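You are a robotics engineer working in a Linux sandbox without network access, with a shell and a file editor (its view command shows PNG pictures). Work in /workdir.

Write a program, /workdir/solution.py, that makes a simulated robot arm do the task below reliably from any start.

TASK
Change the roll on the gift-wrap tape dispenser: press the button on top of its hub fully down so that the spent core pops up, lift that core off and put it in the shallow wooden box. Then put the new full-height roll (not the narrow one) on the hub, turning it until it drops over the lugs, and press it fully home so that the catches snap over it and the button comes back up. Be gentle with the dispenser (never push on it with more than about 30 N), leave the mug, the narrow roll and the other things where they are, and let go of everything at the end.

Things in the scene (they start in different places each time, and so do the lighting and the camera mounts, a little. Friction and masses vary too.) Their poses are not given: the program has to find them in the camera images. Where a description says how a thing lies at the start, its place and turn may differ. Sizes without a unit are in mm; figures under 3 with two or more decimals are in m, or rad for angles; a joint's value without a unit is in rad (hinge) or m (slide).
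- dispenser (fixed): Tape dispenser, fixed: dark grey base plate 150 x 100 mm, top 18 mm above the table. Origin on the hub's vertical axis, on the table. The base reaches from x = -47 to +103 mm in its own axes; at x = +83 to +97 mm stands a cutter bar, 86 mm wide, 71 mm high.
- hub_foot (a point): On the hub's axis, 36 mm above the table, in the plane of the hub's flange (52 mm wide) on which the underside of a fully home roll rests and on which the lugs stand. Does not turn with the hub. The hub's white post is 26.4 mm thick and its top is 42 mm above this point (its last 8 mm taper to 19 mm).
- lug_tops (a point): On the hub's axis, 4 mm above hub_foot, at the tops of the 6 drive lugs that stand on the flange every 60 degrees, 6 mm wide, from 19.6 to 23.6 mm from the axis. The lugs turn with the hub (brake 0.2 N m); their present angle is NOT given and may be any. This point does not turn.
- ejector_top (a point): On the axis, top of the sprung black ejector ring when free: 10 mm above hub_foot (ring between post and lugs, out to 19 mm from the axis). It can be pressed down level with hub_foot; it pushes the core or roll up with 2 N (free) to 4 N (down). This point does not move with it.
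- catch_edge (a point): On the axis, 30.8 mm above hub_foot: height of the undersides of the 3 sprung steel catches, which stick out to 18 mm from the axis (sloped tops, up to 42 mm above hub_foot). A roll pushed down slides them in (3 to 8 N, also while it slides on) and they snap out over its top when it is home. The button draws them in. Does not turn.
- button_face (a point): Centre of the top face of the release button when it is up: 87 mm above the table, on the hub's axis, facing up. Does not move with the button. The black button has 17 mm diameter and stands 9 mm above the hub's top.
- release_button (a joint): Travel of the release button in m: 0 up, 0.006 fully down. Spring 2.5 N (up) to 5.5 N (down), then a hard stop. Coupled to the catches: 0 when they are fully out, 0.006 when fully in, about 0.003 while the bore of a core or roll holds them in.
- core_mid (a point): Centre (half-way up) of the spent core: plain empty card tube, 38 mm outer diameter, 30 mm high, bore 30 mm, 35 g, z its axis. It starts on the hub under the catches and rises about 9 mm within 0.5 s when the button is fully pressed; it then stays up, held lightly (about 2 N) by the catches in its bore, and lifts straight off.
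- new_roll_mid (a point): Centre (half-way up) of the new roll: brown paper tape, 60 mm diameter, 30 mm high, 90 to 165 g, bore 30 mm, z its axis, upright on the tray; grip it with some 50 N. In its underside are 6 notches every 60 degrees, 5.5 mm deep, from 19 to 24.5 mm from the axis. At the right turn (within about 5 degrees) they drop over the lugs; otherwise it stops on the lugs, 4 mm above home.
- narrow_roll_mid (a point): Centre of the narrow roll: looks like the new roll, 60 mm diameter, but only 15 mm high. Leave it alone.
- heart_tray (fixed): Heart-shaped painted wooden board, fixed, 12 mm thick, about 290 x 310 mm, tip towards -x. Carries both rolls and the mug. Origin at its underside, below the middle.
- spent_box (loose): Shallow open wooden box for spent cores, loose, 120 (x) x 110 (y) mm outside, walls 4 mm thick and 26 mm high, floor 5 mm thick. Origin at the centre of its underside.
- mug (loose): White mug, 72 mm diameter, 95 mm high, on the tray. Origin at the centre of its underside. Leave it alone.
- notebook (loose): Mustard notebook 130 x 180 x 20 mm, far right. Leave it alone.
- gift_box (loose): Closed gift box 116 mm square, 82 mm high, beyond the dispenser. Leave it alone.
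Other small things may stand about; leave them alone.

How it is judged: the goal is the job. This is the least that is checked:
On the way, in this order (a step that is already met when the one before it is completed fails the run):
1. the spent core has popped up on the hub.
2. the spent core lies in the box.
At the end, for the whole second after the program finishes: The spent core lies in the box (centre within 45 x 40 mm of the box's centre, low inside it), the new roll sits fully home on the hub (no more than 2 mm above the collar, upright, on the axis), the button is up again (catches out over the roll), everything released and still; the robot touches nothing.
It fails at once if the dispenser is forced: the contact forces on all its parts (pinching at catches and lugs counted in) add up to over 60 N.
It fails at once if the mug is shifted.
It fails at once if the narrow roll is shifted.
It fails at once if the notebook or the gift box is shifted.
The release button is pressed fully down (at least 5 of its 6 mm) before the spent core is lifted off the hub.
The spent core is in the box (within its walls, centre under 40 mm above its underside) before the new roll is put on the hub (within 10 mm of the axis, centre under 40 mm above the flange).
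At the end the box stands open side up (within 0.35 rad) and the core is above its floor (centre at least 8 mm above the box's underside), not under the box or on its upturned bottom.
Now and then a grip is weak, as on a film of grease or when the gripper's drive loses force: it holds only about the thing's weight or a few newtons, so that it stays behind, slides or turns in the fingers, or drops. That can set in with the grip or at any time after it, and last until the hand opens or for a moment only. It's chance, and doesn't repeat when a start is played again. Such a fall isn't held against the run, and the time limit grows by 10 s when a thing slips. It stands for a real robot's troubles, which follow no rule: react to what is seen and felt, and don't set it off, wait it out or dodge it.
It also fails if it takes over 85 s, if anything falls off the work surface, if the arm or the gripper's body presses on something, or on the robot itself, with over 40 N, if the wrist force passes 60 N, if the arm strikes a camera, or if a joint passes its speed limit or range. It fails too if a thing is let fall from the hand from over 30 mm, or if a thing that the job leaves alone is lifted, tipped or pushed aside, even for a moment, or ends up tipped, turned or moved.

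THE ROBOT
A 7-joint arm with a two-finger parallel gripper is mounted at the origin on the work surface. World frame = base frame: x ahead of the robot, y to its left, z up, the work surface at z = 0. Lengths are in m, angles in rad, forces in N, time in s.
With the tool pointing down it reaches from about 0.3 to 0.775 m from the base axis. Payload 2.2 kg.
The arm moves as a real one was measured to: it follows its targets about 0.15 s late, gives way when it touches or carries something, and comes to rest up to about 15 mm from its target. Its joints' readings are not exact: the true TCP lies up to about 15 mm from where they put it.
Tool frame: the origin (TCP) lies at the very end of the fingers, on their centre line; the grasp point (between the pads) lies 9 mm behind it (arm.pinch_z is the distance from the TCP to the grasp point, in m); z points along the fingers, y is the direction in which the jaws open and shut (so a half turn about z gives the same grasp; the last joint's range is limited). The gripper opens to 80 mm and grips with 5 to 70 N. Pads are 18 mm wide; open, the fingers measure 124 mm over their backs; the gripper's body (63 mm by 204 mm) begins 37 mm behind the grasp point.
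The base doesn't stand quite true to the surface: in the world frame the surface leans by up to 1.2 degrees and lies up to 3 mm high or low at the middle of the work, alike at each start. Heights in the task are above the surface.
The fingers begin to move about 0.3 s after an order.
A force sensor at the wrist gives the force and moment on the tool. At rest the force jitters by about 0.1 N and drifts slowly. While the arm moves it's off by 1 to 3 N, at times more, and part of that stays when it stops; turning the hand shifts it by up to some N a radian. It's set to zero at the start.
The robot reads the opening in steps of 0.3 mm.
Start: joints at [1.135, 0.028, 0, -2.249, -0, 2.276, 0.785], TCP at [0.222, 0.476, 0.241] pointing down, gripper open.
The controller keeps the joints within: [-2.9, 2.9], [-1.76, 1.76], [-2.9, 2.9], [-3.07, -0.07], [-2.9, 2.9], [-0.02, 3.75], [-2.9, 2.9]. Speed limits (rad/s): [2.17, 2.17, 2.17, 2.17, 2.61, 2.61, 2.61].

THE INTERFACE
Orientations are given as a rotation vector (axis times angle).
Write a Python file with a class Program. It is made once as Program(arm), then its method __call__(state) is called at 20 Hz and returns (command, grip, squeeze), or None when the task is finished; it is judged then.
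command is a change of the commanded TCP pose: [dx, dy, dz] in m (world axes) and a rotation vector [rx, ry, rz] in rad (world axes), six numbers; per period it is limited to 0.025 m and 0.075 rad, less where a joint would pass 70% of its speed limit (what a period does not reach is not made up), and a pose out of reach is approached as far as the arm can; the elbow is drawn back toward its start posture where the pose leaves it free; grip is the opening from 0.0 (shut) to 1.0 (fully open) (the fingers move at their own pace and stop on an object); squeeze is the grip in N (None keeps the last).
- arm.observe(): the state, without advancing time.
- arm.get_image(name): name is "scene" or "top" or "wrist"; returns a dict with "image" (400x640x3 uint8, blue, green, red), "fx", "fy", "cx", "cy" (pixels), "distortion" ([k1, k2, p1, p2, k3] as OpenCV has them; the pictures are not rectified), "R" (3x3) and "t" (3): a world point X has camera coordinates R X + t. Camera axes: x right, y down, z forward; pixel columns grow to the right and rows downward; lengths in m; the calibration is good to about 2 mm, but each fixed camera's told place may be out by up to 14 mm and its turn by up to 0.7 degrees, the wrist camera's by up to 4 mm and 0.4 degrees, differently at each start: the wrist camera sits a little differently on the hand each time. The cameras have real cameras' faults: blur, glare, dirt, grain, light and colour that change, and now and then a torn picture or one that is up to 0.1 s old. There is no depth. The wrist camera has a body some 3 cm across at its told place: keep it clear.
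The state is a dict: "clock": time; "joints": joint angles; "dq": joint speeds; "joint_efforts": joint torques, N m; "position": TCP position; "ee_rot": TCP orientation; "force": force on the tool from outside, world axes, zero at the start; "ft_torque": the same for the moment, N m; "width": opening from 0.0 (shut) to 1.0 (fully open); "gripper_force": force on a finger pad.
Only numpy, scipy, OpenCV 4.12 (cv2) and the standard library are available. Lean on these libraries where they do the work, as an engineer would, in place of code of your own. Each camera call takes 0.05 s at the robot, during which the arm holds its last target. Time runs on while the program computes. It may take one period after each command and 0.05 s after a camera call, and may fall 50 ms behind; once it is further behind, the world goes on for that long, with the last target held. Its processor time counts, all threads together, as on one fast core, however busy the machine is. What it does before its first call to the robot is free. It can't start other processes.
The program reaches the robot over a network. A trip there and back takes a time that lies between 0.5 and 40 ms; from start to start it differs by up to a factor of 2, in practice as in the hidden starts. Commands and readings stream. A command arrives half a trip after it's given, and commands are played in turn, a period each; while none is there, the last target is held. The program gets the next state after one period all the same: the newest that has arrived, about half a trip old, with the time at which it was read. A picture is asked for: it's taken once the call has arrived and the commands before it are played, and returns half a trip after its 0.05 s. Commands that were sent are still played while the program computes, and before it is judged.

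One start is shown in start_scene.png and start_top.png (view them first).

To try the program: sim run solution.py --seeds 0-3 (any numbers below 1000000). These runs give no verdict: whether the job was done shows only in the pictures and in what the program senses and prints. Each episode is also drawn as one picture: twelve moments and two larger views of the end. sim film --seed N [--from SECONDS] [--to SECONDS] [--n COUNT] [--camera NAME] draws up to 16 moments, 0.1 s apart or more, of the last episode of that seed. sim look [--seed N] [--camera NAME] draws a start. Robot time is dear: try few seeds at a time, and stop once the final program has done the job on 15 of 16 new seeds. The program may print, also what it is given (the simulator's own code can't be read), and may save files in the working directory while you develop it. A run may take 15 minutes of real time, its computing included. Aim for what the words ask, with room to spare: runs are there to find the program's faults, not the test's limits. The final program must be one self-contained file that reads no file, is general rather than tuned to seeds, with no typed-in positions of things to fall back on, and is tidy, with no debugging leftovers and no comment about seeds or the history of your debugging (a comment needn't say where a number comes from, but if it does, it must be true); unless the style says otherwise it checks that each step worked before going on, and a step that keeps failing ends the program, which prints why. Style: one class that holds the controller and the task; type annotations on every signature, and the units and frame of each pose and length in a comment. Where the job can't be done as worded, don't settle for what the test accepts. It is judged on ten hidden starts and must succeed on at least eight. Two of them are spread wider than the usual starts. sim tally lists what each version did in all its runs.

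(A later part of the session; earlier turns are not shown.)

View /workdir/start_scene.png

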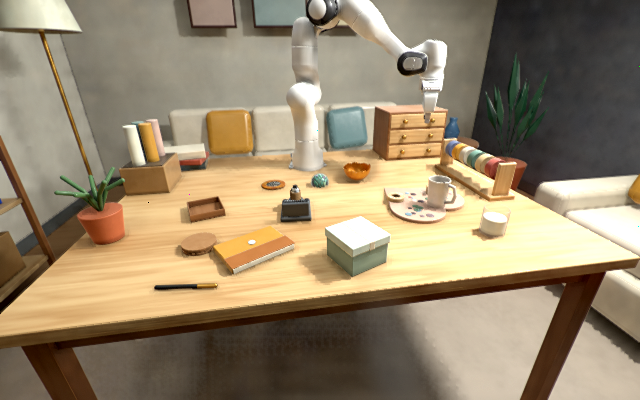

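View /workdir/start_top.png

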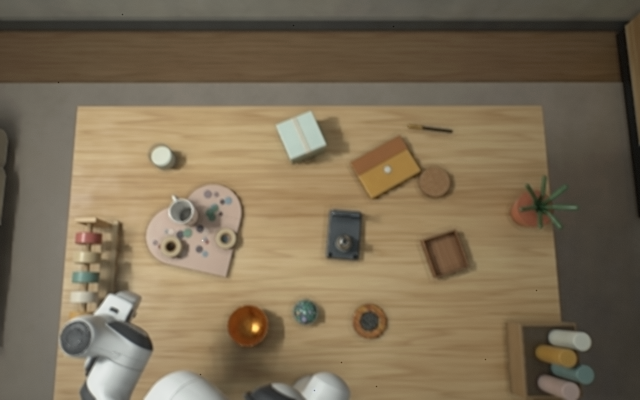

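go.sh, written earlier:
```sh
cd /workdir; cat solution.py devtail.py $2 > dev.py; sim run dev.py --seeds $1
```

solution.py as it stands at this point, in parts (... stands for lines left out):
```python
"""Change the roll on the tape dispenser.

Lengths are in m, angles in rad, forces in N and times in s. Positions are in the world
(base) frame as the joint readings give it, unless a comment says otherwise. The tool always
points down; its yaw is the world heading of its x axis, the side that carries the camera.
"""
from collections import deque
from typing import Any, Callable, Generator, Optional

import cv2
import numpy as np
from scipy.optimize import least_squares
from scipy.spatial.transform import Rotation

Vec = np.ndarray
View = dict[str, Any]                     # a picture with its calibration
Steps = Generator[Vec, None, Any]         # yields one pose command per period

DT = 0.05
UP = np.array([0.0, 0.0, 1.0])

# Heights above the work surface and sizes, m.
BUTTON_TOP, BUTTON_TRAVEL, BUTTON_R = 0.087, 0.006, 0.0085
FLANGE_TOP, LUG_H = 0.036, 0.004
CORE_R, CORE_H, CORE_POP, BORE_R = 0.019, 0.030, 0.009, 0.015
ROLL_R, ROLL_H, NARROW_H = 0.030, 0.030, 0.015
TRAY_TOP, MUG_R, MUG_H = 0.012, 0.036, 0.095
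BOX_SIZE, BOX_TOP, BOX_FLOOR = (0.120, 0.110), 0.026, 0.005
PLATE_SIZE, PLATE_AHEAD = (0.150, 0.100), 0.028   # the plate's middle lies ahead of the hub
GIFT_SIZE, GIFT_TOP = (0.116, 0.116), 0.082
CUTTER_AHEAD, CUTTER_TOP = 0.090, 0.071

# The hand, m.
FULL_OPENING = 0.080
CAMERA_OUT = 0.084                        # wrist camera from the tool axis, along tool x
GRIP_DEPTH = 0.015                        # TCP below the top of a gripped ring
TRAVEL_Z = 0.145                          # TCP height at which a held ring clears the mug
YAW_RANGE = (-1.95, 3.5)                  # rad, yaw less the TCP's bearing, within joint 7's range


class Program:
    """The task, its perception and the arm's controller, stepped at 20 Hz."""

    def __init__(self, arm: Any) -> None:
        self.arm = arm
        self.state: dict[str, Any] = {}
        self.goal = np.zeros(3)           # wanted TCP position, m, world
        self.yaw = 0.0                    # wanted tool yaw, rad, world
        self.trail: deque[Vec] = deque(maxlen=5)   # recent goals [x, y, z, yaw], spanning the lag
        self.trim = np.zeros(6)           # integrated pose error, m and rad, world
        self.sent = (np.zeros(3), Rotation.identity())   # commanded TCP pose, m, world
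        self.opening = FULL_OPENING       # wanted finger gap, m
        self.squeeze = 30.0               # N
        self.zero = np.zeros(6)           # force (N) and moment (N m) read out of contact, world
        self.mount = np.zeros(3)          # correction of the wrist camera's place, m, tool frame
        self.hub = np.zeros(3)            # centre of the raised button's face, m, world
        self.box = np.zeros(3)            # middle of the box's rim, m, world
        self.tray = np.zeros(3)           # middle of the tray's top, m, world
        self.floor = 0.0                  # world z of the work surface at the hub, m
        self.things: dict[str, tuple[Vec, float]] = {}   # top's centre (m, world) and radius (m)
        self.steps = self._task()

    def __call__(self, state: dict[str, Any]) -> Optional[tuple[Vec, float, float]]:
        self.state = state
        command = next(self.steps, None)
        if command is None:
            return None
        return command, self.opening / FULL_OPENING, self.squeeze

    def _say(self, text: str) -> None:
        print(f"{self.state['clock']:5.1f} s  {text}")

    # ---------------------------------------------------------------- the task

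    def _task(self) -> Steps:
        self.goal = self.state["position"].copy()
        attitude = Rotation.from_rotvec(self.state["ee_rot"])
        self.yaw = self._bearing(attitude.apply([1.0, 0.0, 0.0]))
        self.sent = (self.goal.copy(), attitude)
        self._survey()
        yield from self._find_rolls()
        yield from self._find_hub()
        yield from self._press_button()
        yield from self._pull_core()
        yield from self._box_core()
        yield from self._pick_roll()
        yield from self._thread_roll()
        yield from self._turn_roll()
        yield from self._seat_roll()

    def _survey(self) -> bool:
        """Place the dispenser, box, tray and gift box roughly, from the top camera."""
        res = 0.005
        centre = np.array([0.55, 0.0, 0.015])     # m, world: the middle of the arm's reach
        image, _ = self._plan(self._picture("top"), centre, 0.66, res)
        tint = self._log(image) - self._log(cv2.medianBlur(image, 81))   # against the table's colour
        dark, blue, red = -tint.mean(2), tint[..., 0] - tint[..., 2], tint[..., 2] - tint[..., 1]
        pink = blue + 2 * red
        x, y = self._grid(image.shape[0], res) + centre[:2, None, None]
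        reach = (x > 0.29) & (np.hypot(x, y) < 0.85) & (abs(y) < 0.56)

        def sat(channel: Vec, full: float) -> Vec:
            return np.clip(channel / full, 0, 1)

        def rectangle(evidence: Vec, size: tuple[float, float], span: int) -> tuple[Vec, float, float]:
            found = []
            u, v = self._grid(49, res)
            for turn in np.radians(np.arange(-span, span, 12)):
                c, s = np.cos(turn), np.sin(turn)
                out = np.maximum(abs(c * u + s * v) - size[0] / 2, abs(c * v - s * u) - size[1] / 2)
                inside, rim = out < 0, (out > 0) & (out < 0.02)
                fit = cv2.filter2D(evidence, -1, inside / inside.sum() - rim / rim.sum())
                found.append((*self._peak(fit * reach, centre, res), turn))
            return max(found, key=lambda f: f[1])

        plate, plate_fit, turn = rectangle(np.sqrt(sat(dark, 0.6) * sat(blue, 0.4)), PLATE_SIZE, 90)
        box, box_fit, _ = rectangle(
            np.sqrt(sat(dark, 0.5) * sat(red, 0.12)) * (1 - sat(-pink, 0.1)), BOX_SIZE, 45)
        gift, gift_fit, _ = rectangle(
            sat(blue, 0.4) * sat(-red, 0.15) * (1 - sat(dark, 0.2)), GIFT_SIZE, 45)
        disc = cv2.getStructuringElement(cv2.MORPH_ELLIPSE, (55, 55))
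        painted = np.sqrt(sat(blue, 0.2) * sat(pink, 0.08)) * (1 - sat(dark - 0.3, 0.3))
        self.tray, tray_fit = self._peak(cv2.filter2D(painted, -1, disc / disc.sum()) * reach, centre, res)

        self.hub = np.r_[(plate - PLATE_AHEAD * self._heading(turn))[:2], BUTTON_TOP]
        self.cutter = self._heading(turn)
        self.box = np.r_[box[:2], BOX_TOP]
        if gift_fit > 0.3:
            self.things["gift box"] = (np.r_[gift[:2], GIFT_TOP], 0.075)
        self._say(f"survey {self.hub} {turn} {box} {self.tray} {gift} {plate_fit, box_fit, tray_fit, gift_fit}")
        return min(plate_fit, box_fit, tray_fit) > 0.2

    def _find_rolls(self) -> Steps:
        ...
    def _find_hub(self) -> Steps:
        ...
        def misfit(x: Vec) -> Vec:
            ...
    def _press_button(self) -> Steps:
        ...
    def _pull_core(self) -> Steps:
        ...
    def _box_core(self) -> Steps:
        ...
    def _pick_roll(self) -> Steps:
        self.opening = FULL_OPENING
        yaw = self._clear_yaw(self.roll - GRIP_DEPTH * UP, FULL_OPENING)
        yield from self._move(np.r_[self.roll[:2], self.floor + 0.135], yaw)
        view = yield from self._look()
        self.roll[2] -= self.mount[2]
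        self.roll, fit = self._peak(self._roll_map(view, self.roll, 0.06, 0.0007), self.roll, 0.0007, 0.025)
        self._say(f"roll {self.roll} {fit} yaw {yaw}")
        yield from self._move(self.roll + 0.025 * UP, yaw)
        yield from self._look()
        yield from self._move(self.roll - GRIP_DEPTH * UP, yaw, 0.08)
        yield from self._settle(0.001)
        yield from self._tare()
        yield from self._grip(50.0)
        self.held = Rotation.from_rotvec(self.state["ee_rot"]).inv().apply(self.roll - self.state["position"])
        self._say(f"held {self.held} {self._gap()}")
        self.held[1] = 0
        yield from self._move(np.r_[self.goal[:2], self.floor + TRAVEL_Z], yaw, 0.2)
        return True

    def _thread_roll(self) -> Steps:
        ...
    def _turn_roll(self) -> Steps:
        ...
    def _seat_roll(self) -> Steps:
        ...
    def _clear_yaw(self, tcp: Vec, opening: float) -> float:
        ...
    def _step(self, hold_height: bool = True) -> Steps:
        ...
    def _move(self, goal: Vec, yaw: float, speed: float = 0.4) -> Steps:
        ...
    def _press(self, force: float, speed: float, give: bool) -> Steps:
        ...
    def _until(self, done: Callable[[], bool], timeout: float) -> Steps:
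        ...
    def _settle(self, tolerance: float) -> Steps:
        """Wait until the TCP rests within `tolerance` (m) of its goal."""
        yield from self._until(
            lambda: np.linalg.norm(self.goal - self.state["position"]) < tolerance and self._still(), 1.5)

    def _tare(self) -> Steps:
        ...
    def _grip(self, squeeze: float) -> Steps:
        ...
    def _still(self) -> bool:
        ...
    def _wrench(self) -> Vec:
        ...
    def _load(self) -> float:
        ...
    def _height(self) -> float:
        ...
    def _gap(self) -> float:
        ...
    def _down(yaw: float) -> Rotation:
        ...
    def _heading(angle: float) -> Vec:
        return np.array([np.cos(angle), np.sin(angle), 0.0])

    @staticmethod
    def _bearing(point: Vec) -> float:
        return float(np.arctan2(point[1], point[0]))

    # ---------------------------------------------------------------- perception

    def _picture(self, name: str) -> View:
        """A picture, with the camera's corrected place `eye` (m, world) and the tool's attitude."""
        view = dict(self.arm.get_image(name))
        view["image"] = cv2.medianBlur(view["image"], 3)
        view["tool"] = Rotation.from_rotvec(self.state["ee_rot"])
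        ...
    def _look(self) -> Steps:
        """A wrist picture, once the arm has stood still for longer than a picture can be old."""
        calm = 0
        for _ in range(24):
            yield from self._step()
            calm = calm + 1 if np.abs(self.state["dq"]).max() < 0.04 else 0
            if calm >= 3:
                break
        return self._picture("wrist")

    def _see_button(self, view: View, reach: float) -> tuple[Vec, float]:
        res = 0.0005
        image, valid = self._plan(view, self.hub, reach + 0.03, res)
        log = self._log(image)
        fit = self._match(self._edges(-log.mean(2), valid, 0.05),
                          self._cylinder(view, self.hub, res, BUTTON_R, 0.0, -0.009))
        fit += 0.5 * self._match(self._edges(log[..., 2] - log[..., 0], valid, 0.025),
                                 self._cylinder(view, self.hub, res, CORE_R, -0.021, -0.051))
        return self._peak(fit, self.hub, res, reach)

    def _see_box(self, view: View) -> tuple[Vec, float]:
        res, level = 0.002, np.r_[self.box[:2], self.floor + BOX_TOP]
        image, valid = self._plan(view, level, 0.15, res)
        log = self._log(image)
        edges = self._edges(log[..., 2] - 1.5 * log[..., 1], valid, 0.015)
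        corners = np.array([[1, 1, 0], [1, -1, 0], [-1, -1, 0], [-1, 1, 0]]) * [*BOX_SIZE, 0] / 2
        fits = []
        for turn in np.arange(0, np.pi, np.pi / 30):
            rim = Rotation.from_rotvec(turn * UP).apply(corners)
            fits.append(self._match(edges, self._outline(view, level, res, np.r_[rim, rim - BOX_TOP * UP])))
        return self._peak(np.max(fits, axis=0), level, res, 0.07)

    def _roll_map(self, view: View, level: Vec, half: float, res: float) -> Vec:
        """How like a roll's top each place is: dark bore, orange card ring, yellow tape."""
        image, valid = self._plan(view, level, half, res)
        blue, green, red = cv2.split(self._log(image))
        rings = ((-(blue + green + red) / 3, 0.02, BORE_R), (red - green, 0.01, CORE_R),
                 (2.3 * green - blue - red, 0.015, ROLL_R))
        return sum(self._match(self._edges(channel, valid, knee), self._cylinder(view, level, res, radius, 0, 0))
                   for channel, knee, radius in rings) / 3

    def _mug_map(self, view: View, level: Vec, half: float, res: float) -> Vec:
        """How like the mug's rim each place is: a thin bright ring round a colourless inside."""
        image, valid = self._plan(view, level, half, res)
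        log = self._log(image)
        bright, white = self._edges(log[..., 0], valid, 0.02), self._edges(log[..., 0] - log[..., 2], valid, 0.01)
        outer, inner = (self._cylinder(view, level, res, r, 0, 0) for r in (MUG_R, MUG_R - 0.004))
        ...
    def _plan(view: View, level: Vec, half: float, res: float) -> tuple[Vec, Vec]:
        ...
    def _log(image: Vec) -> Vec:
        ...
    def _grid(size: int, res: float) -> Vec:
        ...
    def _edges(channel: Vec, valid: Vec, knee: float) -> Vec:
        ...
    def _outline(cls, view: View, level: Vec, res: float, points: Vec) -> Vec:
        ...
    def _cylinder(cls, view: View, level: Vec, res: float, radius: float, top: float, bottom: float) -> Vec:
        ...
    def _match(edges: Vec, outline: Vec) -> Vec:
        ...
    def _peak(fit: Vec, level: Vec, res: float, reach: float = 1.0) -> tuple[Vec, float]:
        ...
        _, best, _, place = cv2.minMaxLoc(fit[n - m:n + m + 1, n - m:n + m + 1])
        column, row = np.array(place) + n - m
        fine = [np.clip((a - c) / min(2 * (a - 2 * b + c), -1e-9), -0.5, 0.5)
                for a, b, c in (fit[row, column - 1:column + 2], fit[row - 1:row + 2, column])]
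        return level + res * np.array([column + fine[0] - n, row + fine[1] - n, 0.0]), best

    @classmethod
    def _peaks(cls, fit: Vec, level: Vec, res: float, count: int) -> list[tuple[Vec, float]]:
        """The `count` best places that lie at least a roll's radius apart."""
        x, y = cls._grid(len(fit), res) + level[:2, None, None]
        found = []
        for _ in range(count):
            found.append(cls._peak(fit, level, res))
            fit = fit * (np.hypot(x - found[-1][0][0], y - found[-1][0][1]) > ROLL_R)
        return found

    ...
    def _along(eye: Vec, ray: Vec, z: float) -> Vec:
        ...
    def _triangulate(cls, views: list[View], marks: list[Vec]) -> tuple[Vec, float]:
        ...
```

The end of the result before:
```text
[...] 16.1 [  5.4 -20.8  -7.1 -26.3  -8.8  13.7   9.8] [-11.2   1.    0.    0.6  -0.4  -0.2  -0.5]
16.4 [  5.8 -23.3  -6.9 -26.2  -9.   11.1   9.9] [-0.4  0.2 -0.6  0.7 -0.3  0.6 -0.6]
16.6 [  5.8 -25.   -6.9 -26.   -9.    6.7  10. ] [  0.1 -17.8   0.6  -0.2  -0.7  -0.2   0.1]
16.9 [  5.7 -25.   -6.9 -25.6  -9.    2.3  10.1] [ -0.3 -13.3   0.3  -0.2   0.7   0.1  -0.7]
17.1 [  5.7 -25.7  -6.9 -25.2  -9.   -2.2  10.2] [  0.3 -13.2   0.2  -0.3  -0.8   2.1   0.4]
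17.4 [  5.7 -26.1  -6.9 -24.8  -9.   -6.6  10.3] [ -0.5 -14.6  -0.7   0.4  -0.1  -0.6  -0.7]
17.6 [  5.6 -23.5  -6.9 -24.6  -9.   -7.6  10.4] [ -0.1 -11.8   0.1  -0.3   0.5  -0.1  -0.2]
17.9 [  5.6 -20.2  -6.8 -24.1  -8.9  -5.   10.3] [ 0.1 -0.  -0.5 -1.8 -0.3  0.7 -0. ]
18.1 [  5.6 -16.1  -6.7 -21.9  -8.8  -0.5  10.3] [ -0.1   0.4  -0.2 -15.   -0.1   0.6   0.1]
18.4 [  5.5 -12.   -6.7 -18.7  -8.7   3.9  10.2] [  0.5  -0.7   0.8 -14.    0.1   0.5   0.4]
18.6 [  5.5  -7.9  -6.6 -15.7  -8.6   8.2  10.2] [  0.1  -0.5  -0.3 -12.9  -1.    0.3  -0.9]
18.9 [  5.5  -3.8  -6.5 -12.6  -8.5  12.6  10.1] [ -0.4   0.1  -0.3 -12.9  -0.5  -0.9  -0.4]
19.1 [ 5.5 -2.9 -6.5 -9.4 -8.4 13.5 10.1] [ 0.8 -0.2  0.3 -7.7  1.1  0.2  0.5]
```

```bash
cd /workdir; python3 - <<'E'
s=open('solution.py').read()
per=s[s.index('    # ---------------------------------------------------------------- perception'):]
survey=s[s.index('    def _survey'):s.index('        self.hub = np.r_[(plate')]
head='''"""Change the roll on the tape dispenser.

Lengths are in m, angles in rad, forces in N and times in s. Positions are in the world
(base) frame as the joint readings give it, unless a comment says otherwise. The tool always
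points down; its yaw is the world heading of its x axis, the side that carries the camera.

The top camera places things roughly and the wrist camera finely, by matching outlines in
plan views. Heights are taken by touch. A step that fails raises RuntimeError and is tried again.
"""
from collections import deque
from typing import Any, Callable, Generator, Optional

import cv2
import numpy as np
from scipy.optimize import least_squares
from scipy.spatial.transform import Rotation

Vec = np.ndarray
View = dict[str, Any]                     # a picture with its calibration
Steps = Generator[Vec, None, Any]         # yields one pose command per period

DT = 0.05
UP = np.array([0.0, 0.0, 1.0])

# Sizes, and heights above the work surface (..._TOP, ..._FLOOR), m.
BUTTON_TOP, BUTTON_TRAVEL, BUTTON_R, BUTTON_H = 0.087, 0.006, 0.0085, 0.009
FLANGE_TOP, LUG_H = 0.036, 0.004
CORE_R, CORE_H, CORE_POP, BORE_R = 0.019, 0.030, 0.009, 0.015
ROLL_R, ROLL_H, NARROW_H = 0.030, 0.030, 0.015
TRAY_TOP, MUG_R, MUG_H = 0.012, 0.036, 0.095
BOX_SIZE, BOX_TOP, BOX_FLOOR = (0.120, 0.110), 0.026, 0.005
GIFT_SIZE, GIFT_TOP = (0.116, 0.116), 0.082
PLATE_SIZE, CUTTER_TOP = (0.150, 0.100), 0.071
PLATE_AHEAD, CUTTER_AHEAD = 0.028, 0.090  # their middles from the hub, along the dispenser's x

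# The hand.
FULL_OPENING = 0.080                      # m
GRIP_DEPTH = 0.014                        # m, TCP below the top of a gripped core or roll
TRAVEL_Z = 0.145                          # m, TCP above the surface: a held roll clears the mug
YAW_RANGE = (-1.95, 3.5)                  # yaw less the TCP's bearing that joint 7 allows
# Boxes round the fingertips, fingers, body and camera, m, tool frame: middle (x, y),
# half sizes (x, y), and the underside's height above the TCP.
HAND_PARTS = ((0.0, 0.0, 0.010, 0.055, 0.0), (0.0, 0.0, 0.012, 0.062, 0.018),
              (0.0, 0.0, 0.032, 0.102, 0.046), (0.06, -0.017, 0.045, 0.02, 0.072))

# The arm: modified Denavit-Hartenberg a (m), d (m) and alpha (quarter turns) of each link.
LINKS = ((0, 0.333, 0), (0, 0, -1), (0, 0.316, 1), (0.0825, 0, 1), (-0.0825, 0.384, -1),
         (0, 0, 1), (0.088, 0, 1))
JOINT_STEP = 0.6 * DT * np.array([2.17] * 4 + [2.61] * 3)                # rad allowed per period
STICTION = np.array([0.002, 0.015, 0.002, 0.014, 0.018, 0.028, 0.020])   # rad of lead a joint needs


class Program:
    """The task, its perception and the arm's controller, stepped at 20 Hz."""

    def __init__(self, arm: Any) -> None:
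        self.arm = arm
        self.state: dict[str, Any] = {}
        self.steps = self._task()

        self.goal = np.zeros(3)           # wanted TCP position, m, world
        self.yaw = 0.0                    # wanted tool yaw, rad, world
        self.trail: deque[Vec] = deque(maxlen=5)   # goals [x, y, z, yaw] over the arm's lag
        self.trim = np.zeros(6)           # integrated pose error, m and rad, world
        self.lead = np.zeros(7)           # joint lead that overcomes stiction, rad
        self.sent = (np.zeros(3), Rotation.identity())   # commanded TCP pose, m, world
        self.opening = FULL_OPENING       # wanted finger gap, m
        self.squeeze = 30.0               # N
        self.held: Optional[float] = None  # finger gap on the thing in the hand, m
        self.zero = np.zeros(6)           # force (N) and moment (N m) read out of contact, world

        self.mount = np.zeros(3)          # correction of the wrist camera's place, m, tool frame
        self.floor = 0.0                  # z of the work surface at the hub, m, world
        self.hub = np.zeros(3)            # centre of the raised button's face, m, world
        self.cutter = np.zeros(3)         # from the hub to the cutter bar, m, world axes
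        self.box = np.zeros(3)            # middle of the box's rim, m, world
        self.tray = np.zeros(3)           # middle of the tray's top, m, world
        self.roll = np.zeros(3)           # centre of the new roll's top where it stands, m, world
        self.roll_out = 0.0               # the held roll's axis from the TCP, m, along tool x
        # Things to keep clear of: xy (m, world), radius (m), top (m above the surface).
        self.things: dict[str, tuple[Vec, float, float]] = {}
        self.popped = False               # the button has let the core up
        self.roll_on_hub = False
        self.lost: Optional[Vec] = None   # TCP position at which a thing left the hand, m, world

    def __call__(self, state: dict[str, Any]) -> Optional[tuple[Vec, float, float]]:
        self.state = state
        command = next(self.steps, None)
        if command is None:
            return None
        return command, self.opening / FULL_OPENING, self.squeeze

    # ---------------------------------------------------------------- the task

    def _task(self) -> Steps:
        self.goal = self.state["position"].copy()
        self.yaw = self._bearing(self._attitude().apply([1.0, 0.0, 0.0]))
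        self.sent = (self.goal.copy(), self._attitude())
        stages = {"survey the table": self._survey, "find the rolls": self._find_rolls,
                  "find the hub": self._find_hub, "discard the core": self._discard_core,
                  "load the roll": self._load_roll}
        for name, stage in stages.items():
            for attempt in range(4):
                try:
                    yield from stage(attempt)
                    break
                except RuntimeError as fault:
                    self._say(f"{name}: {fault}")
                    yield from self._back_off()
            else:
                self._say(f"stopping: could not {name}")
                return
        self._say("done: the core is in the box and the new roll is latched")

    def _say(self, text: str) -> None:
        print(f"{self.state['clock']:5.1f} s  {text}")

    @staticmethod
    def _require(condition: bool, fault: str) -> None:
        if not condition:
            raise RuntimeError(fault)

'''
survey=survey.replace('def _survey(self) -> bool:','def _survey(self, attempt: int) -> Steps:').replace('''        res = 0.005
''','''        yield from self._until(lambda: False, 0.3 * attempt)
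        res = 0.005
''')
body='''        self._require(min(plate_fit, box_fit, tray_fit) > 0.15, "dispenser, box or tray not seen")

        self.hub = np.r_[(plate - PLATE_AHEAD * self._heading(turn))[:2], BUTTON_TOP]
        self.cutter = CUTTER_AHEAD * self._heading(turn)
        self.box = np.r_[box[:2], BOX_TOP]
        if gift_fit > 0.3:
            self.things["gift box"] = (gift[:2], 0.08, GIFT_TOP)
        self._say(f"survey {self.hub} {turn:.2f} {box} {self.tray} {gift} {np.array([plate_fit, box_fit, tray_fit, gift_fit])}") #DBG

    def _find_rolls(self, attempt: int) -> Steps:
        """Triangulate both rolls from two wrist views, the taller being the new one; find the mug."""
        bearing = self._bearing(self.tray)
        out = min(np.hypot(*self.tray[:2]) - (0.04, 0.09, 0.0, 0.06)[attempt], 0.70)
        views = []
        for side in np.array([0.06, -0.06]) * (-1) ** attempt:
            spot = out * self._heading(bearing) + side * self._heading(bearing + np.pi / 2)
            yield from self._move(spot + 0.23 * UP, bearing)
            views.append((yield from self._look()))

        level, res = np.r_[self.tray[:2], TRAY_TOP + ROLL_H], 0.0014
        seen = [self._peaks(self._roll_map(view, level, 0.2, res), level, res) for view in views]
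        tops = []
        for first, _ in seen[0]:
            second, _ = min(seen[1], key=lambda peak: np.linalg.norm(peak[0] - first))
            marks, fits = zip(*(self._see_roll(v, p, 0.004) for v, p in zip(views, (first, second))))
            top, miss = self._triangulate(views, marks)
            self._say(f"roll {top} {np.array(fits)} {miss:.4f}") #DBG
            self._require(min(fits) > 0.3 and miss < 0.003, "the rolls are not both in plain view")
            tops.append(top)
        narrow, self.roll = sorted(tops, key=lambda top: top[2])
        self._require(abs(self.roll[2] - narrow[2] - (ROLL_H - NARROW_H)) < 0.009,
                      "the rolls' heights cannot be told apart")

        level = np.r_[self.tray[:2], self.roll[2] - ROLL_H + MUG_H]
        rim, fit = self._peak(sum(self._mug_map(v, level, 0.18, res) for v in views), level, res, 0.14)
        self._say(f"mug {rim} {fit:.2f}") #DBG
        self._require(fit > 0.25, "the mug is not seen")
        self.things["narrow roll"] = (narrow[:2], ROLL_R, TRAY_TOP + NARROW_H)
        self.things["mug"] = (rim[:2], MUG_R, TRAY_TOP + MUG_H)

    def _find_hub(self, attempt: int) -> Steps:
        """Sight the button three times, which also gives the camera's offset from the tool axis."""
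        yaw = self._bearing(self.hub) + 0.4 * attempt
        views, marks = [], []
        for turn, back, height, reach in ((0.0, 0.06, 0.07, 0.065), (0.0, 0.0, 0.045, 0.02),
                                          (np.pi / 2, 0.0, 0.045, 0.025)):
            yield from self._move(self.hub - back * self._heading(yaw) + height * UP, yaw + turn)
            views.append((yield from self._look()))
            mark, fit = self._see_button(views[-1], reach)
            self._say(f"button {mark} {fit:.2f}") #DBG
            self._require(fit > 0.25, "the button is not seen")
            marks.append(mark)
            self.hub = mark

        def misfit(x: Vec) -> Vec:
            """In mm, for x = the button's place (m, world) and the camera's offset (m, tool x and y)."""
            rays = [self._along(v["eye"] + v["tool"].apply([*x[3:], 0]), m - v["eye"], x[2]) - x[:3]
                    for v, m in zip(views, marks)]
            return 1000 * np.r_[np.ravel(rays), 0.1 * x[3:], 0.03 * (x[2] - BUTTON_TOP)]

        best = least_squares(misfit, np.r_[self.hub, 0, 0], x_scale=0.001)
        self._say(f"hub {best.x} {abs(best.fun[:9]).max():.2f}") #DBG
        self._require(abs(best.fun).max() < 1.5, "the sightings of the button disagree")
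        self.hub, self.mount[:2] = best.x[:3], best.x[3:]
        self.floor = self.hub[2] - BUTTON_TOP
        self.things["hub"] = (self.hub[:2], ROLL_R, BUTTON_TOP)
        self.things["cutter"] = ((self.hub + self.cutter)[:2], 0.045, CUTTER_TOP)

    def _discard_core(self, attempt: int) -> Steps:
        """Get hold of the core, on the hub or where it fell, and lay it in the box."""
        if self.held is None and self.lost is not None:
            if (yield from self._fetch_core()):
                return
        if self.held is None:
            if not self.popped:
                yield from self._press_button()
            yield from self._pull_core()
        yield from self._box_core()

    def _press_button(self) -> Steps:
        """Push the button to its stop with the shut fingertips; this also fixes all heights."""
        self.opening = 0.0
        yield from self._move(self.hub + 0.012 * UP, self.yaw, 0.15)
        yield from self._until(lambda: self._gap() < 0.004, 2.0)
        yield from self._settle(0.002)
        yield from self._tare()
        lowest = self.hub[2] - 0.02
        yield from self._push(13.0, 0.025, lambda: self._load() > 1.0 or self._height() < lowest)
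        touch = self._height()
        yield from self._push(13.0, 0.03, lambda: self._load() > 10.0 or self._height() < lowest)
        yield from self._push(13.0, 0.03, lambda: self._height() < lowest, 0.5)
        stop, load = self._height(), self._load()
        self._say(f"pressed {touch-self.hub[2]:.4f} {touch-stop:.4f} {load:.1f}") #DBG
        self._require(load > 9.0 and 0.0045 < touch - stop < 0.009, "the button did not go fully down")
        self.popped = True
        top = stop + BUTTON_TRAVEL
        self.mount[2] += self.hub[2] - top
        self.hub[2], self.floor = top, top - BUTTON_TOP
        self._relax()
        yield from self._move(self.hub + 0.008 * UP, self.yaw, 0.1)

    def _pull_core(self) -> Steps:
        """Grip the popped core and draw it straight up off the hub."""
        yield from self._open(0.064)
        grasp = self._at(self.hub, FLANGE_TOP + CORE_POP + CORE_H - GRIP_DEPTH)
        yield from self._move(grasp, self.yaw, 0.1, 8.0)
        yield from self._grip(30.0, 2 * CORE_R)
        clear = self.hub[2] + CORE_H - GRIP_DEPTH
        yield from self._push(-15.0, 0.05, lambda: self._height() > clear or self._load() < -12.0)
        if self._height() <= clear:
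            self.popped = False
            yield from self._release(0.064)
            raise RuntimeError("the core is still caught on the hub")
        self._relax()
        yield from self._rise()

    def _box_core(self) -> Steps:
        """Carry the core over the box, lower it until it touches the bottom and let go."""
        yaw = self._clear_yaw(self.box, BOX_FLOOR + 0.01)
        yield from self._move(self._at(self.box, TRAVEL_Z), yaw)
        self._see_box((yield from self._look()))
        yield from self._move(self._at(self.box, 0.07), yaw, 0.25, 8.0)
        yield from self._set_down(BOX_FLOOR + CORE_H - GRIP_DEPTH, 0.054)
        yield from self._rise()
        yield from self._look() #DBG

    def _fetch_core(self) -> Steps:
        raise RuntimeError("todo")
        yield

    def _load_roll(self, attempt: int) -> Steps:
        """Bring the roll onto the hub, from wherever the last attempt left it, and latch it."""
        if self.lost is not None:
            yield from self._seek_roll()
        if self.roll_on_hub:
            if (yield from self._tamp_roll()):
                return
        else:
            if self.held is not None:
                yield from self._return_roll()
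            yield from self._pick_roll()
            yield from self._thread_roll()
        yield from self._turn_roll((8.0, 6.5, 10.0, 6.5)[attempt])
        yield from self._latch_roll()

    def _pick_roll(self) -> Steps:
        """Sight the roll from above and from close by, grip it clear of its neighbours and lift it."""
        self.opening = FULL_OPENING
        yaw = self._clear_yaw(self.roll, TRAY_TOP + ROLL_H - GRIP_DEPTH)
        views, marks = [], []
        yield from self._move(self._at(self.roll - 0.05 * self._heading(yaw), 0.135), yaw)
        for height in (None, 0.03):
            if height is not None:
                yield from self._move(self._at(self.roll, 0.125), yaw)
                yield from self._move(self.roll + height * UP, yaw, 0.2, 8.0)
            views.append((yield from self._look()))
            self.roll, fit = self._see_roll(views[-1], self.roll, 0.025)
            self._say(f"roll {self.roll} {fit:.2f}") #DBG
            if fit < 0.3:
                self.lost = self.roll
                raise RuntimeError("the roll is not where it was")
            marks.append(self.roll)
        self.roll, miss = self._triangulate(views, marks)
        self._say(f"roll {self.roll} {miss:.4f} h {self.roll[2]-self.floor:.4f}") #DBG
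        self._require(miss < 0.003, "the sightings of the roll disagree")
        yield from self._move(self.roll - GRIP_DEPTH * UP, yaw, 0.1, 8.0)
        yield from self._grip(50.0, 2 * ROLL_R)
        self.roll_out = (self.roll - self.state["position"]) @ self._heading(yaw)
        self._relax()
        yield from self._rise(0.2)

    def _thread_roll(self) -> Steps:
        """Lower the roll over the post and past the catches, down to the lugs."""
        bearing = self._bearing(self.hub)
        yaw = bearing + np.clip(self.yaw - bearing, -0.8, 2.4)
        axis = self.hub - self.roll_out * self._heading(yaw)
        yield from self._move(self._at(axis, TRAVEL_Z), yaw, 0.3)
        yield from self._move(axis + (ROLL_H - GRIP_DEPTH + 0.012) * UP, yaw, 0.12, 8.0)
        yield from self._settle(0.0015)
        yield from self._tare()
        yield from self._push(16.0, 0.03, lambda: self._load() > 12.0 or self._roll_rise() < -0.006, 5.0)
        self._say(f"threaded {self._roll_rise():.4f} {self.state['position']-self.hub}") #DBG
        self._require(self._roll_rise() < 0.022, "the roll does not go over the post")
        self.roll_on_hub = True
        self._require(self._load() > 12.0, "the roll slid in the fingers")

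    def _turn_roll(self, force: float) -> Steps:
        """Turn the roll under a light `force` until it drops over the lugs or they drag the hub round."""
        yield from self._push(force, 0.03, lambda: self._load() < force + 1.0, 0.6)
        way = -1.0 if self.yaw - self._bearing(self.hub) > 0.3 else 1.0
        start, start_yaw, dragging = self._height(), self.yaw, 0
        while start - self._height() < 0.7 * LUG_H and dragging < 5 and abs(self.yaw - start_yaw) < 1.35:
            self.yaw += way * 0.4 * DT
            yield from self._press(force, 0.02)
            dragging = dragging + 1 if -way * self._wrench()[5] > 0.17 else 0
        self._say(f"turned {self.yaw-start_yaw:.2f} drop {start-self._height():.4f} drag {dragging}") #DBG
        self.yaw -= way * (0.14 if dragging else 0.08)

    def _latch_roll(self) -> Steps:
        """Press the roll home, tug on it to prove that the catches hold it, and let go."""
        yield from self._push(19.0, 0.03, lambda: self._load() > 16.0 or self._roll_rise() < -0.007, 2.5)
        self._require(self._load() > 16.0, "the roll slid in the fingers")
        yield from self._push(17.0, 0.01, lambda: False, 0.3)
        seat = self._height()
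        self._say(f"seated {self._roll_rise():.4f}") #DBG
        self._relax()
        yield from self._push(-12.0, 0.025, lambda: self._load() < -8.5 or self._height() > seat + 0.004, 3.0)
        self._say(f"tug {self._height()-seat:.4f} {self._load():.1f}") #DBG
        self._require(self._load() < -8.5 and self._height() <= seat + 0.004, "the catches do not hold the roll")
        yield from self._release(FULL_OPENING)
        yield from self._rise()
        yield from self._look() #DBG

    def _tamp_roll(self) -> Steps:
        """Press on the roll's top with the fingertips. True if it is home; else grip it afresh."""
        yield from self._open(0.046)
        yield from self._move(self.hub + 0.03 * UP, self.yaw)
        yield from self._settle(0.002)
        yield from self._tare()
        home = self.floor + FLANGE_TOP + ROLL_H
        yield from self._push(18.0, 0.04, lambda: self._load() > 15.0 or self._height() < home - 0.006)
        yield from self._push(17.0, 0.01, lambda: self._height() < home - 0.006, 0.3)
        top = self._height()
        self._say(f"tamped {top-home:.4f}") #DBG
        if top < home - 0.006:
            self.roll_on_hub, self.lost = False, self.hub
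            raise RuntimeError("the roll is not on the hub")
        self._relax()
        if top < home + 0.3 * LUG_H:
            yield from self._rise()
            return True
        yield from self._move(np.r_[self.hub[:2], top + 0.008], self.yaw, 0.1)
        yield from self._open(FULL_OPENING)
        yield from self._move(np.r_[self.hub[:2], top - GRIP_DEPTH], self.yaw, 0.1, 8.0)
        yield from self._grip(50.0, 2 * ROLL_R)
        yield from self._push(12.0, 0.03, lambda: self._load() > 8.0 or self._roll_rise() < -0.006, 2.0)
        return False

    def _return_roll(self) -> Steps:
        """Stand the roll where it was picked up, so that it can be gripped square again."""
        height = self.roll[2] - self.floor - GRIP_DEPTH
        yield from self._move(self._at(self.roll, TRAVEL_Z), self._clear_yaw(self.roll, height))
        yield from self._set_down(height, FULL_OPENING)
        yield from self._rise()

    def _seek_roll(self) -> Steps:
        """Find the roll after a fall."""
        yield from self._move(self._at(self.lost, 0.22), self.yaw)
        view = yield from self._look()
        level, res = self._at(self.lost, TRAY_TOP / 2 + ROLL_H), 0.0014
        for top, fit in self._peaks(self._roll_map(view, level, 0.25, res), level, res):
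            self._say(f"seek {top} {fit:.2f}") #DBG
            if fit > 0.42 and np.linalg.norm(top[:2] - self.things["narrow roll"][0]) > ROLL_R:
                self.roll, self.lost = top, None
                self.roll_on_hub = False
                return
        raise RuntimeError("no upright roll in sight")

    def _back_off(self) -> Steps:
        """After a fault: unload the hand, let go unless it hangs on a thing, and rise to safety."""
        try:
            self._relax()
            if self.held is None or self.roll_on_hub:
                yield from self._release(max(self.opening, 0.0) if self.opening else FULL_OPENING)
            yield from self._rise(0.15)
        except RuntimeError as fault:
            self._say(f"backing off: {fault}")

    def _roll_rise(self) -> float:
        """How far (m) the held roll is above home, going by the hand's height."""
        return self._height() - (self.floor + FLANGE_TOP + ROLL_H - GRIP_DEPTH)

    def _at(self, place: Vec, height: float) -> Vec:
        """The point (m, world) over `place` (m, world) that is `height` (m) above the surface."""
        return np.r_[place[:2], self.floor + height]

    def _clear_yaw(self, place: Vec, height: float) -> float:
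        """The nearest yaw that leaves the hand most room at `place` (m, world), `height` (m) up."""
        yaws = self._bearing(place) + np.arange(*YAW_RANGE, 0.05)
        room = np.full(len(yaws), 0.035)
        for centre, radius, top in self.things.values():
            x, y = centre - place[:2]
            u, v = x * np.cos(yaws) + y * np.sin(yaws), x * np.sin(yaws) - y * np.cos(yaws)
            for mid_u, mid_v, half_u, half_v, underside in HAND_PARTS:
                beside = np.hypot(np.maximum(abs(u - mid_u) - half_u, 0),
                                  np.maximum(abs(v - mid_v) - half_v, 0)) - radius
                room = np.minimum(room, np.maximum(beside, 2 * (height + underside - top)))
        best = np.argmax(room - 0.002 * abs(yaws - self.yaw))
        self._say(f"room {room[best]:.4f} yaw {yaws[best]:.2f}") #DBG
        return float(yaws[best])

    # ---------------------------------------------------------------- the controller

    def _step(self, pushing: Optional[float] = None) -> Steps:
        """One period: command the goal, plus a lead against joint stiction and a trim against sag.

        `pushing` is the sign of the vertical force being sought, if any. The height is then left
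        to that force, and nothing is trimmed while the hand is in contact.
        """
        if self.held is not None and self._gap() < self.held - 0.008:
            self.held = None
            if np.linalg.norm((self.state["position"] - self.hub)[:2]) > 0.012:
                self.lost = self.state["position"].copy()
            raise RuntimeError("it slipped out of the fingers")

        now = np.r_[self.goal, self.yaw]
        change = now - self.trail[-1] if self.trail else np.zeros(4)
        self.trail.append(now)
        due, swept = self.trail[0], now - self.trail[0]
        error = np.r_[due[:3] - self.state["position"],
                      (self._down(due[3]) * self._attitude().inv()).as_rotvec()]
        if pushing is not None:
            change[:3] = -0.001 * pushing * UP
            error[2] = 0.0
        if (np.linalg.norm(swept[:3]) > 0.025 or abs(swept[3]) > 0.05
                or (pushing is not None and np.linalg.norm(self._wrench()[:3]) > 1.0)):
            error[:] = 0.0

        jacobian = self._jacobian()
        inverse = np.linalg.pinv(jacobian)
        stuck = np.abs(self.state["dq"]) < 0.005
        self.lead += 8.0 * inverse @ np.r_[change[:3], 0, 0, change[3]] + 12.0 * DT * stuck * (inverse @ error)
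        self.lead = np.clip(self.lead, -STICTION, STICTION)
        self.trim = np.clip(self.trim + 2.0 * DT * error, -0.08, 0.08)
        offset = self.trim + jacobian @ self.lead

        position, attitude = self.sent
        shift = self.goal + offset[:3] - position
        turn = (Rotation.from_rotvec(offset[3:]) * self._down(self.yaw) * attitude.inv()).as_rotvec()
        command = np.r_[shift, turn]
        command /= max(1.0, np.linalg.norm(shift) / 0.0245, np.linalg.norm(turn) / 0.074,
                       np.max(np.abs(inverse @ command) / JOINT_STEP))
        self.sent = (position + command[:3], Rotation.from_rotvec(command[3:]) * attitude)
        yield command

    def _move(self, goal: Vec, yaw: float, speed: float = 0.4, limit: float = 20.0) -> Steps:
        """Go straight to `goal` (m, world) and `yaw` at up to `speed` (m/s), meeting under `limit` N."""
        start, start_yaw = self.goal.copy(), self.yaw
        swing = self._bearing(goal) - self._bearing(start)
        turn = max(abs(yaw - start_yaw), abs(yaw - start_yaw - swing), 1.2 * abs(swing))
        count = int(1.5 * max(np.linalg.norm(goal - start) / speed, turn / 1.4, 0.3) / DT)
        for u in np.linspace(0, 1, count + 1)[1:]:
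            share = u * u * (3 - 2 * u)
            self.goal, self.yaw = start + share * (goal - start), start_yaw + share * (yaw - start_yaw)
            yield from self._step()
            self._require(self._load() < limit or goal[2] > start[2] + 0.005, "the hand met something")

    def _rise(self, speed: float = 0.3) -> Steps:
        """Go straight up to the travel height, if below it."""
        if self.goal[2] < self.floor + TRAVEL_Z:
            yield from self._move(self._at(self.goal, TRAVEL_Z), self.yaw, speed)

    def _press(self, force: float, speed: float) -> Steps:
        """One period of seeking a downward `force` (N) at up to `speed` (m/s), yielding sideways."""
        self.goal[2] -= DT * np.clip(0.004 * (force - self._load()), -speed, speed)
        side = self._wrench()[:2]
        self.goal[:2] += DT * 0.002 * (side - np.clip(side, -0.7, 0.7))
        yield from self._step(np.sign(force))

    def _push(self, force: float, speed: float, done: Callable[[], bool], timeout: float = 4.0) -> Steps:
        """Seek a downward `force` (N, negative pulls up) until `done` or `timeout` (s)."""
        for _ in range(round(timeout / DT)):
            if done():
                return
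            yield from self._press(force, speed)

    def _relax(self) -> None:
        """Stop pushing: make the hand's present position the goal."""
        self.goal = self.state["position"].copy()
        self.trail.clear()

    def _until(self, done: Callable[[], bool], timeout: float) -> Steps:
        """Hold the goal until `done` or `timeout` (s)."""
        for _ in range(round(timeout / DT)):
            if done():
                return
            yield from self._step()

    def _settle(self, tolerance: float) -> Steps:
        """Wait, though not for long, until the TCP rests within `tolerance` (m) of its goal."""
        yield from self._until(
            lambda: np.linalg.norm(self.goal - self.state["position"]) < tolerance and self._still(), 1.5)

    def _tare(self) -> Steps:
        readings = []
        for _ in range(3):
            yield from self._step()
            readings.append(np.r_[self.state["force"], self.state["ft_torque"]])
        self.zero = np.mean(readings, axis=0)

    def _open(self, gap: float) -> Steps:
        """Bring the empty fingers to `gap` (m)."""
        self.opening = gap
        yield from self._until(lambda: abs(self._gap() - gap) < 0.004, 2.0)

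    def _grip(self, squeeze: float, size: float) -> Steps:
        """Close on a thing `size` (m) wide with `squeeze` (N), letting the hand centre itself on it."""
        yield from self._settle(0.002)
        self._require(self._load() < 6.0, "the fingers stand on something")
        yield from self._tare()
        self.opening, self.squeeze = 0.0, squeeze
        yield from self._push(0.0, 0.0, lambda: self.state["gripper_force"] > 0.8 * squeeze, 1.6)
        yield from self._push(0.0, 0.0, lambda: False, 0.15)
        self._say(f"grip {self._gap():.4f} {self.state['gripper_force']:.1f} {self._wrench()[:3]}") #DBG
        self._require(abs(self._gap() - size) < 0.005, "the fingers missed")
        self._require(self.state["gripper_force"] > 0.5 * squeeze, "the grip is weak")
        self.held = self._gap()

    def _release(self, gap: float) -> Steps:
        """Unload the hand and open it to `gap` (m)."""
        self.held, self.opening = None, gap
        self._relax()
        yield from self._push(0.0, 0.02, lambda: self._gap() > gap - 0.004, 2.0)
        self._relax()

    def _set_down(self, height: float, gap: float) -> Steps:
        """Lower the held thing until it stands, near TCP `height` (m above the surface); open to `gap`."""
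        yield from self._move(self._at(self.goal, height + 0.02), self.yaw, 0.15, 8.0)
        yield from self._settle(0.004)
        yield from self._tare()
        lowest = self.floor + height - 0.022
        yield from self._push(10.0, 0.03, lambda: self._load() > 2.0 or self._height() < lowest)
        self._say(f"down {self._height() - self.floor - height:.4f}") #DBG
        self._require(self._load() > 2.0, "found nothing to set it down on")
        yield from self._release(gap)

    def _jacobian(self) -> Vec:
        """The TCP's velocity and spin (m/s and rad/s, world) per unit speed of each joint."""
        frame, origin, columns = np.eye(3), np.zeros(3), []
        turns = Rotation.from_euler("XZ", np.c_[np.array(LINKS)[:, 2] * np.pi / 2, self.state["joints"]])
        for (a, d, _), turn in zip(LINKS, turns.as_matrix()):
            origin = origin + a * frame[:, 0]
            frame = frame @ turn
            origin = origin + d * frame[:, 2]
            columns.append(np.r_[np.cross(frame[:, 2], self.state["position"] - origin), frame[:, 2]])
        return np.transpose(columns)

    def _still(self) -> bool:
        return np.abs(self.state["dq"]).max() < 0.04

    def _wrench(self) -> Vec:
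        """Contact force (N) and moment (N m) on the tool, world axes."""
        return np.r_[self.state["force"], self.state["ft_torque"]] - self.zero

    def _load(self) -> float:
        """The force (N) with which the hand presses down."""
        return self._wrench()[2]

    def _height(self) -> float:
        """The TCP's z, m, world."""
        return self.state["position"][2]

    def _gap(self) -> float:
        """The gap between the pads, m."""
        return self.state["width"] * FULL_OPENING

    def _attitude(self) -> Rotation:
        """From the tool frame to the world."""
        return Rotation.from_rotvec(self.state["ee_rot"])

    @staticmethod
    def _down(yaw: float) -> Rotation:
        return Rotation.from_euler("xz", [np.pi, yaw])

    @staticmethod
    def _heading(angle: float) -> Vec:
        return np.array([np.cos(angle), np.sin(angle), 0.0])

    @staticmethod
    def _bearing(point: Vec) -> float:
        return float(np.arctan2(point[1], point[0]))

'''
per=per.replace('Rotation.from_rotvec(self.state["ee_rot"])','self._attitude()').replace('np.abs(self.state["dq"]).max() < 0.04','self._still()')
per=per.replace('def _see_box(self, view: View) -> tuple[Vec, float]:','def _see_box(self, view: View) -> None:').replace('''        return self._peak(np.max(fits, axis=0), level, res, 0.07)
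''','''        middle, fit = self._peak(np.max(fits, axis=0), level, res, 0.07)
        self._say(f"box {middle} {fit:.2f}") #DBG
        self._require(fit > 0.3, "the box is not seen")
        self.box = middle

    def _see_roll(self, view: View, near: Vec, reach: float) -> tuple[Vec, float]:
        """The centre of a roll's top (m, world) within `reach` (m) of `near`, at its level, and the fit."""
        res = 0.0007
        return self._peak(self._roll_map(view, near, reach + 0.036, res), near, res, reach)
''').replace('res: float, count: int)','res: float)').replace('The `count` best','The two best').replace('range(count)','range(2)').replace('0.0, -0.009))','0.0, -BUTTON_H))')
open('solution.py','w').write(head+survey+body+per)
E
time sh go.sh 2-3
```

```text
seed 2: ran (69.97 s)
  peaks (forces smoothed over 0.04 s; joint_speed as a share of its limit): {'wrist_N': 17.1, 'joint_speed': 0.52}
  printed:
      0.0 s  survey [ 0.5456 -0.095   0.087 ] -0.52 [ 0.458  -0.4053  0.015 ] [0.6142 0.2789 0.015 ] [ 0.7965 -0.0073  0.015 ] [0.7762 0.6009 0.6565 0.8128]
      4.0 s  roll [0.5434 0.2978 0.0345] [0.6251 0.666 ] 0.0008
      4.0 s  roll [0.5876 0.1612 0.0524] [0.5491 0.5943] 0.0005
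      4.0 s  mug [0.6573 0.2466 0.1174] 1.00
      6.5 s  button [ 0.5292 -0.1024  0.087 ] 0.83
      8.1 s  button [ 0.528  -0.1018  0.087 ] 0.75
     11.0 s  button [ 0.5335 -0.1084  0.087 ] 0.72
     11.0 s  hub [ 0.5335 -0.1023  0.0909  0.0032 -0.0001] 0.07
     15.5 s  pressed 0.0029 0.0061 14.5
     19.9 s  grip 0.0366 30.0 [-2.6889  1.8957 -0.1209]
     21.4 s  room 0.0350 yaw 1.38
     23.1 s  box [ 0.442  -0.4207  0.0327] 0.62
     25.7 s  down 0.0288
     27.5 s  room 0.0350 yaw 3.67
     31.3 s  roll [0.5896 0.1638 0.0524] 0.74
     33.3 s  roll [0.589  0.1646 0.0524] 0.69
     33.3 s  roll [0.5893 0.1642 0.0524] 0.0004 h 0.0457
     36.5 s  grip 0.0585 50.0 [ 0.39   -0.1402 -1.4863]
     42.4 s  threaded 0.0358 [ 0.0066 -0.0045  0.0008]
     42.4 s  load the roll: the roll does not go over the post
     42.9 s  room 0.0341 yaw 3.72
     48.5 s  down -0.0099
     49.6 s  room 0.0341 yaw 3.72
     50.5 s  roll [0.605  0.1725 0.0524] 0.71
     52.6 s  roll [0.6074 0.1749 0.0524] 0.66
     52.6 s  roll [0.6035 0.1709 0.0605] 0.0002 h 0.0538
     55.6 s  grip 0.0579 50.0 [1.3382 0.0789 1.1698]
     62.1 s  threaded 0.0113 [ 0.0027 -0.002  -0.0237]
     65.0 s  turned -0.90 drop 0.0015 drag 5
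     65.7 s  seated 0.0071
     66.4 s  tug 0.0013 -9.7
     68.6 s  done: the core is in the box and the new roll is latched
    PID 8983
seed 3: ran (35.78 s)
  peaks (forces smoothed over 0.04 s; joint_speed as a share of its limit): {'wrist_N': 18.89, 'joint_speed': 0.52}
  printed:
      0.0 s  survey [ 0.5472 -0.0922  0.087 ] -0.10 [ 0.5657 -0.419   0.015 ] [0.5615 0.2377 0.015 ] [ 0.7831 -0.0287  0.015 ] [0.8009 0.4801 0.5121 0.7549]
      4.2 s  roll [0.5655 0.3167 0.0493] [0.65   0.6957] 0.0002
      4.2 s  roll [0.4878 0.2017 0.0368] [0.6505 0.627 ] 0.0005
      4.2 s  mug [0.6125 0.2244 0.1143] 0.91
      6.4 s  button [ 0.5477 -0.086   0.087 ] 0.88
      8.1 s  button [ 0.5445 -0.0849  0.087 ] 0.89
     10.3 s  button [ 0.5483 -0.0892  0.087 ] 0.87
     10.3 s  hub [ 0.5481 -0.0852  0.0938 -0.0005  0.0002] 0.37
     14.7 s  pressed 0.0141 0.0200 12.2
     14.7 s  discard the core: the button did not go fully down
     20.7 s  pressed -0.0025 0.0037 15.4
     20.7 s  discard the core: the button did not go fully down
     26.8 s  pressed -0.0025 0.0037 16.3
     26.8 s  discard the core: the button did not go fully down
     32.7 s  pressed -0.0032 0.0026 12.8
     32.7 s  discard the core: the button did not go fully down
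     34.5 s  stopping: could not discard the core
    PID 8984
seed 2 drawn, picture: /workdir/pics/film_8_2.png
seed 3 drawn, picture: /workdir/pics/film_8_3.png
2 run

real	4m41.964s
user	0m0.112s
sys	0m0.026s
```

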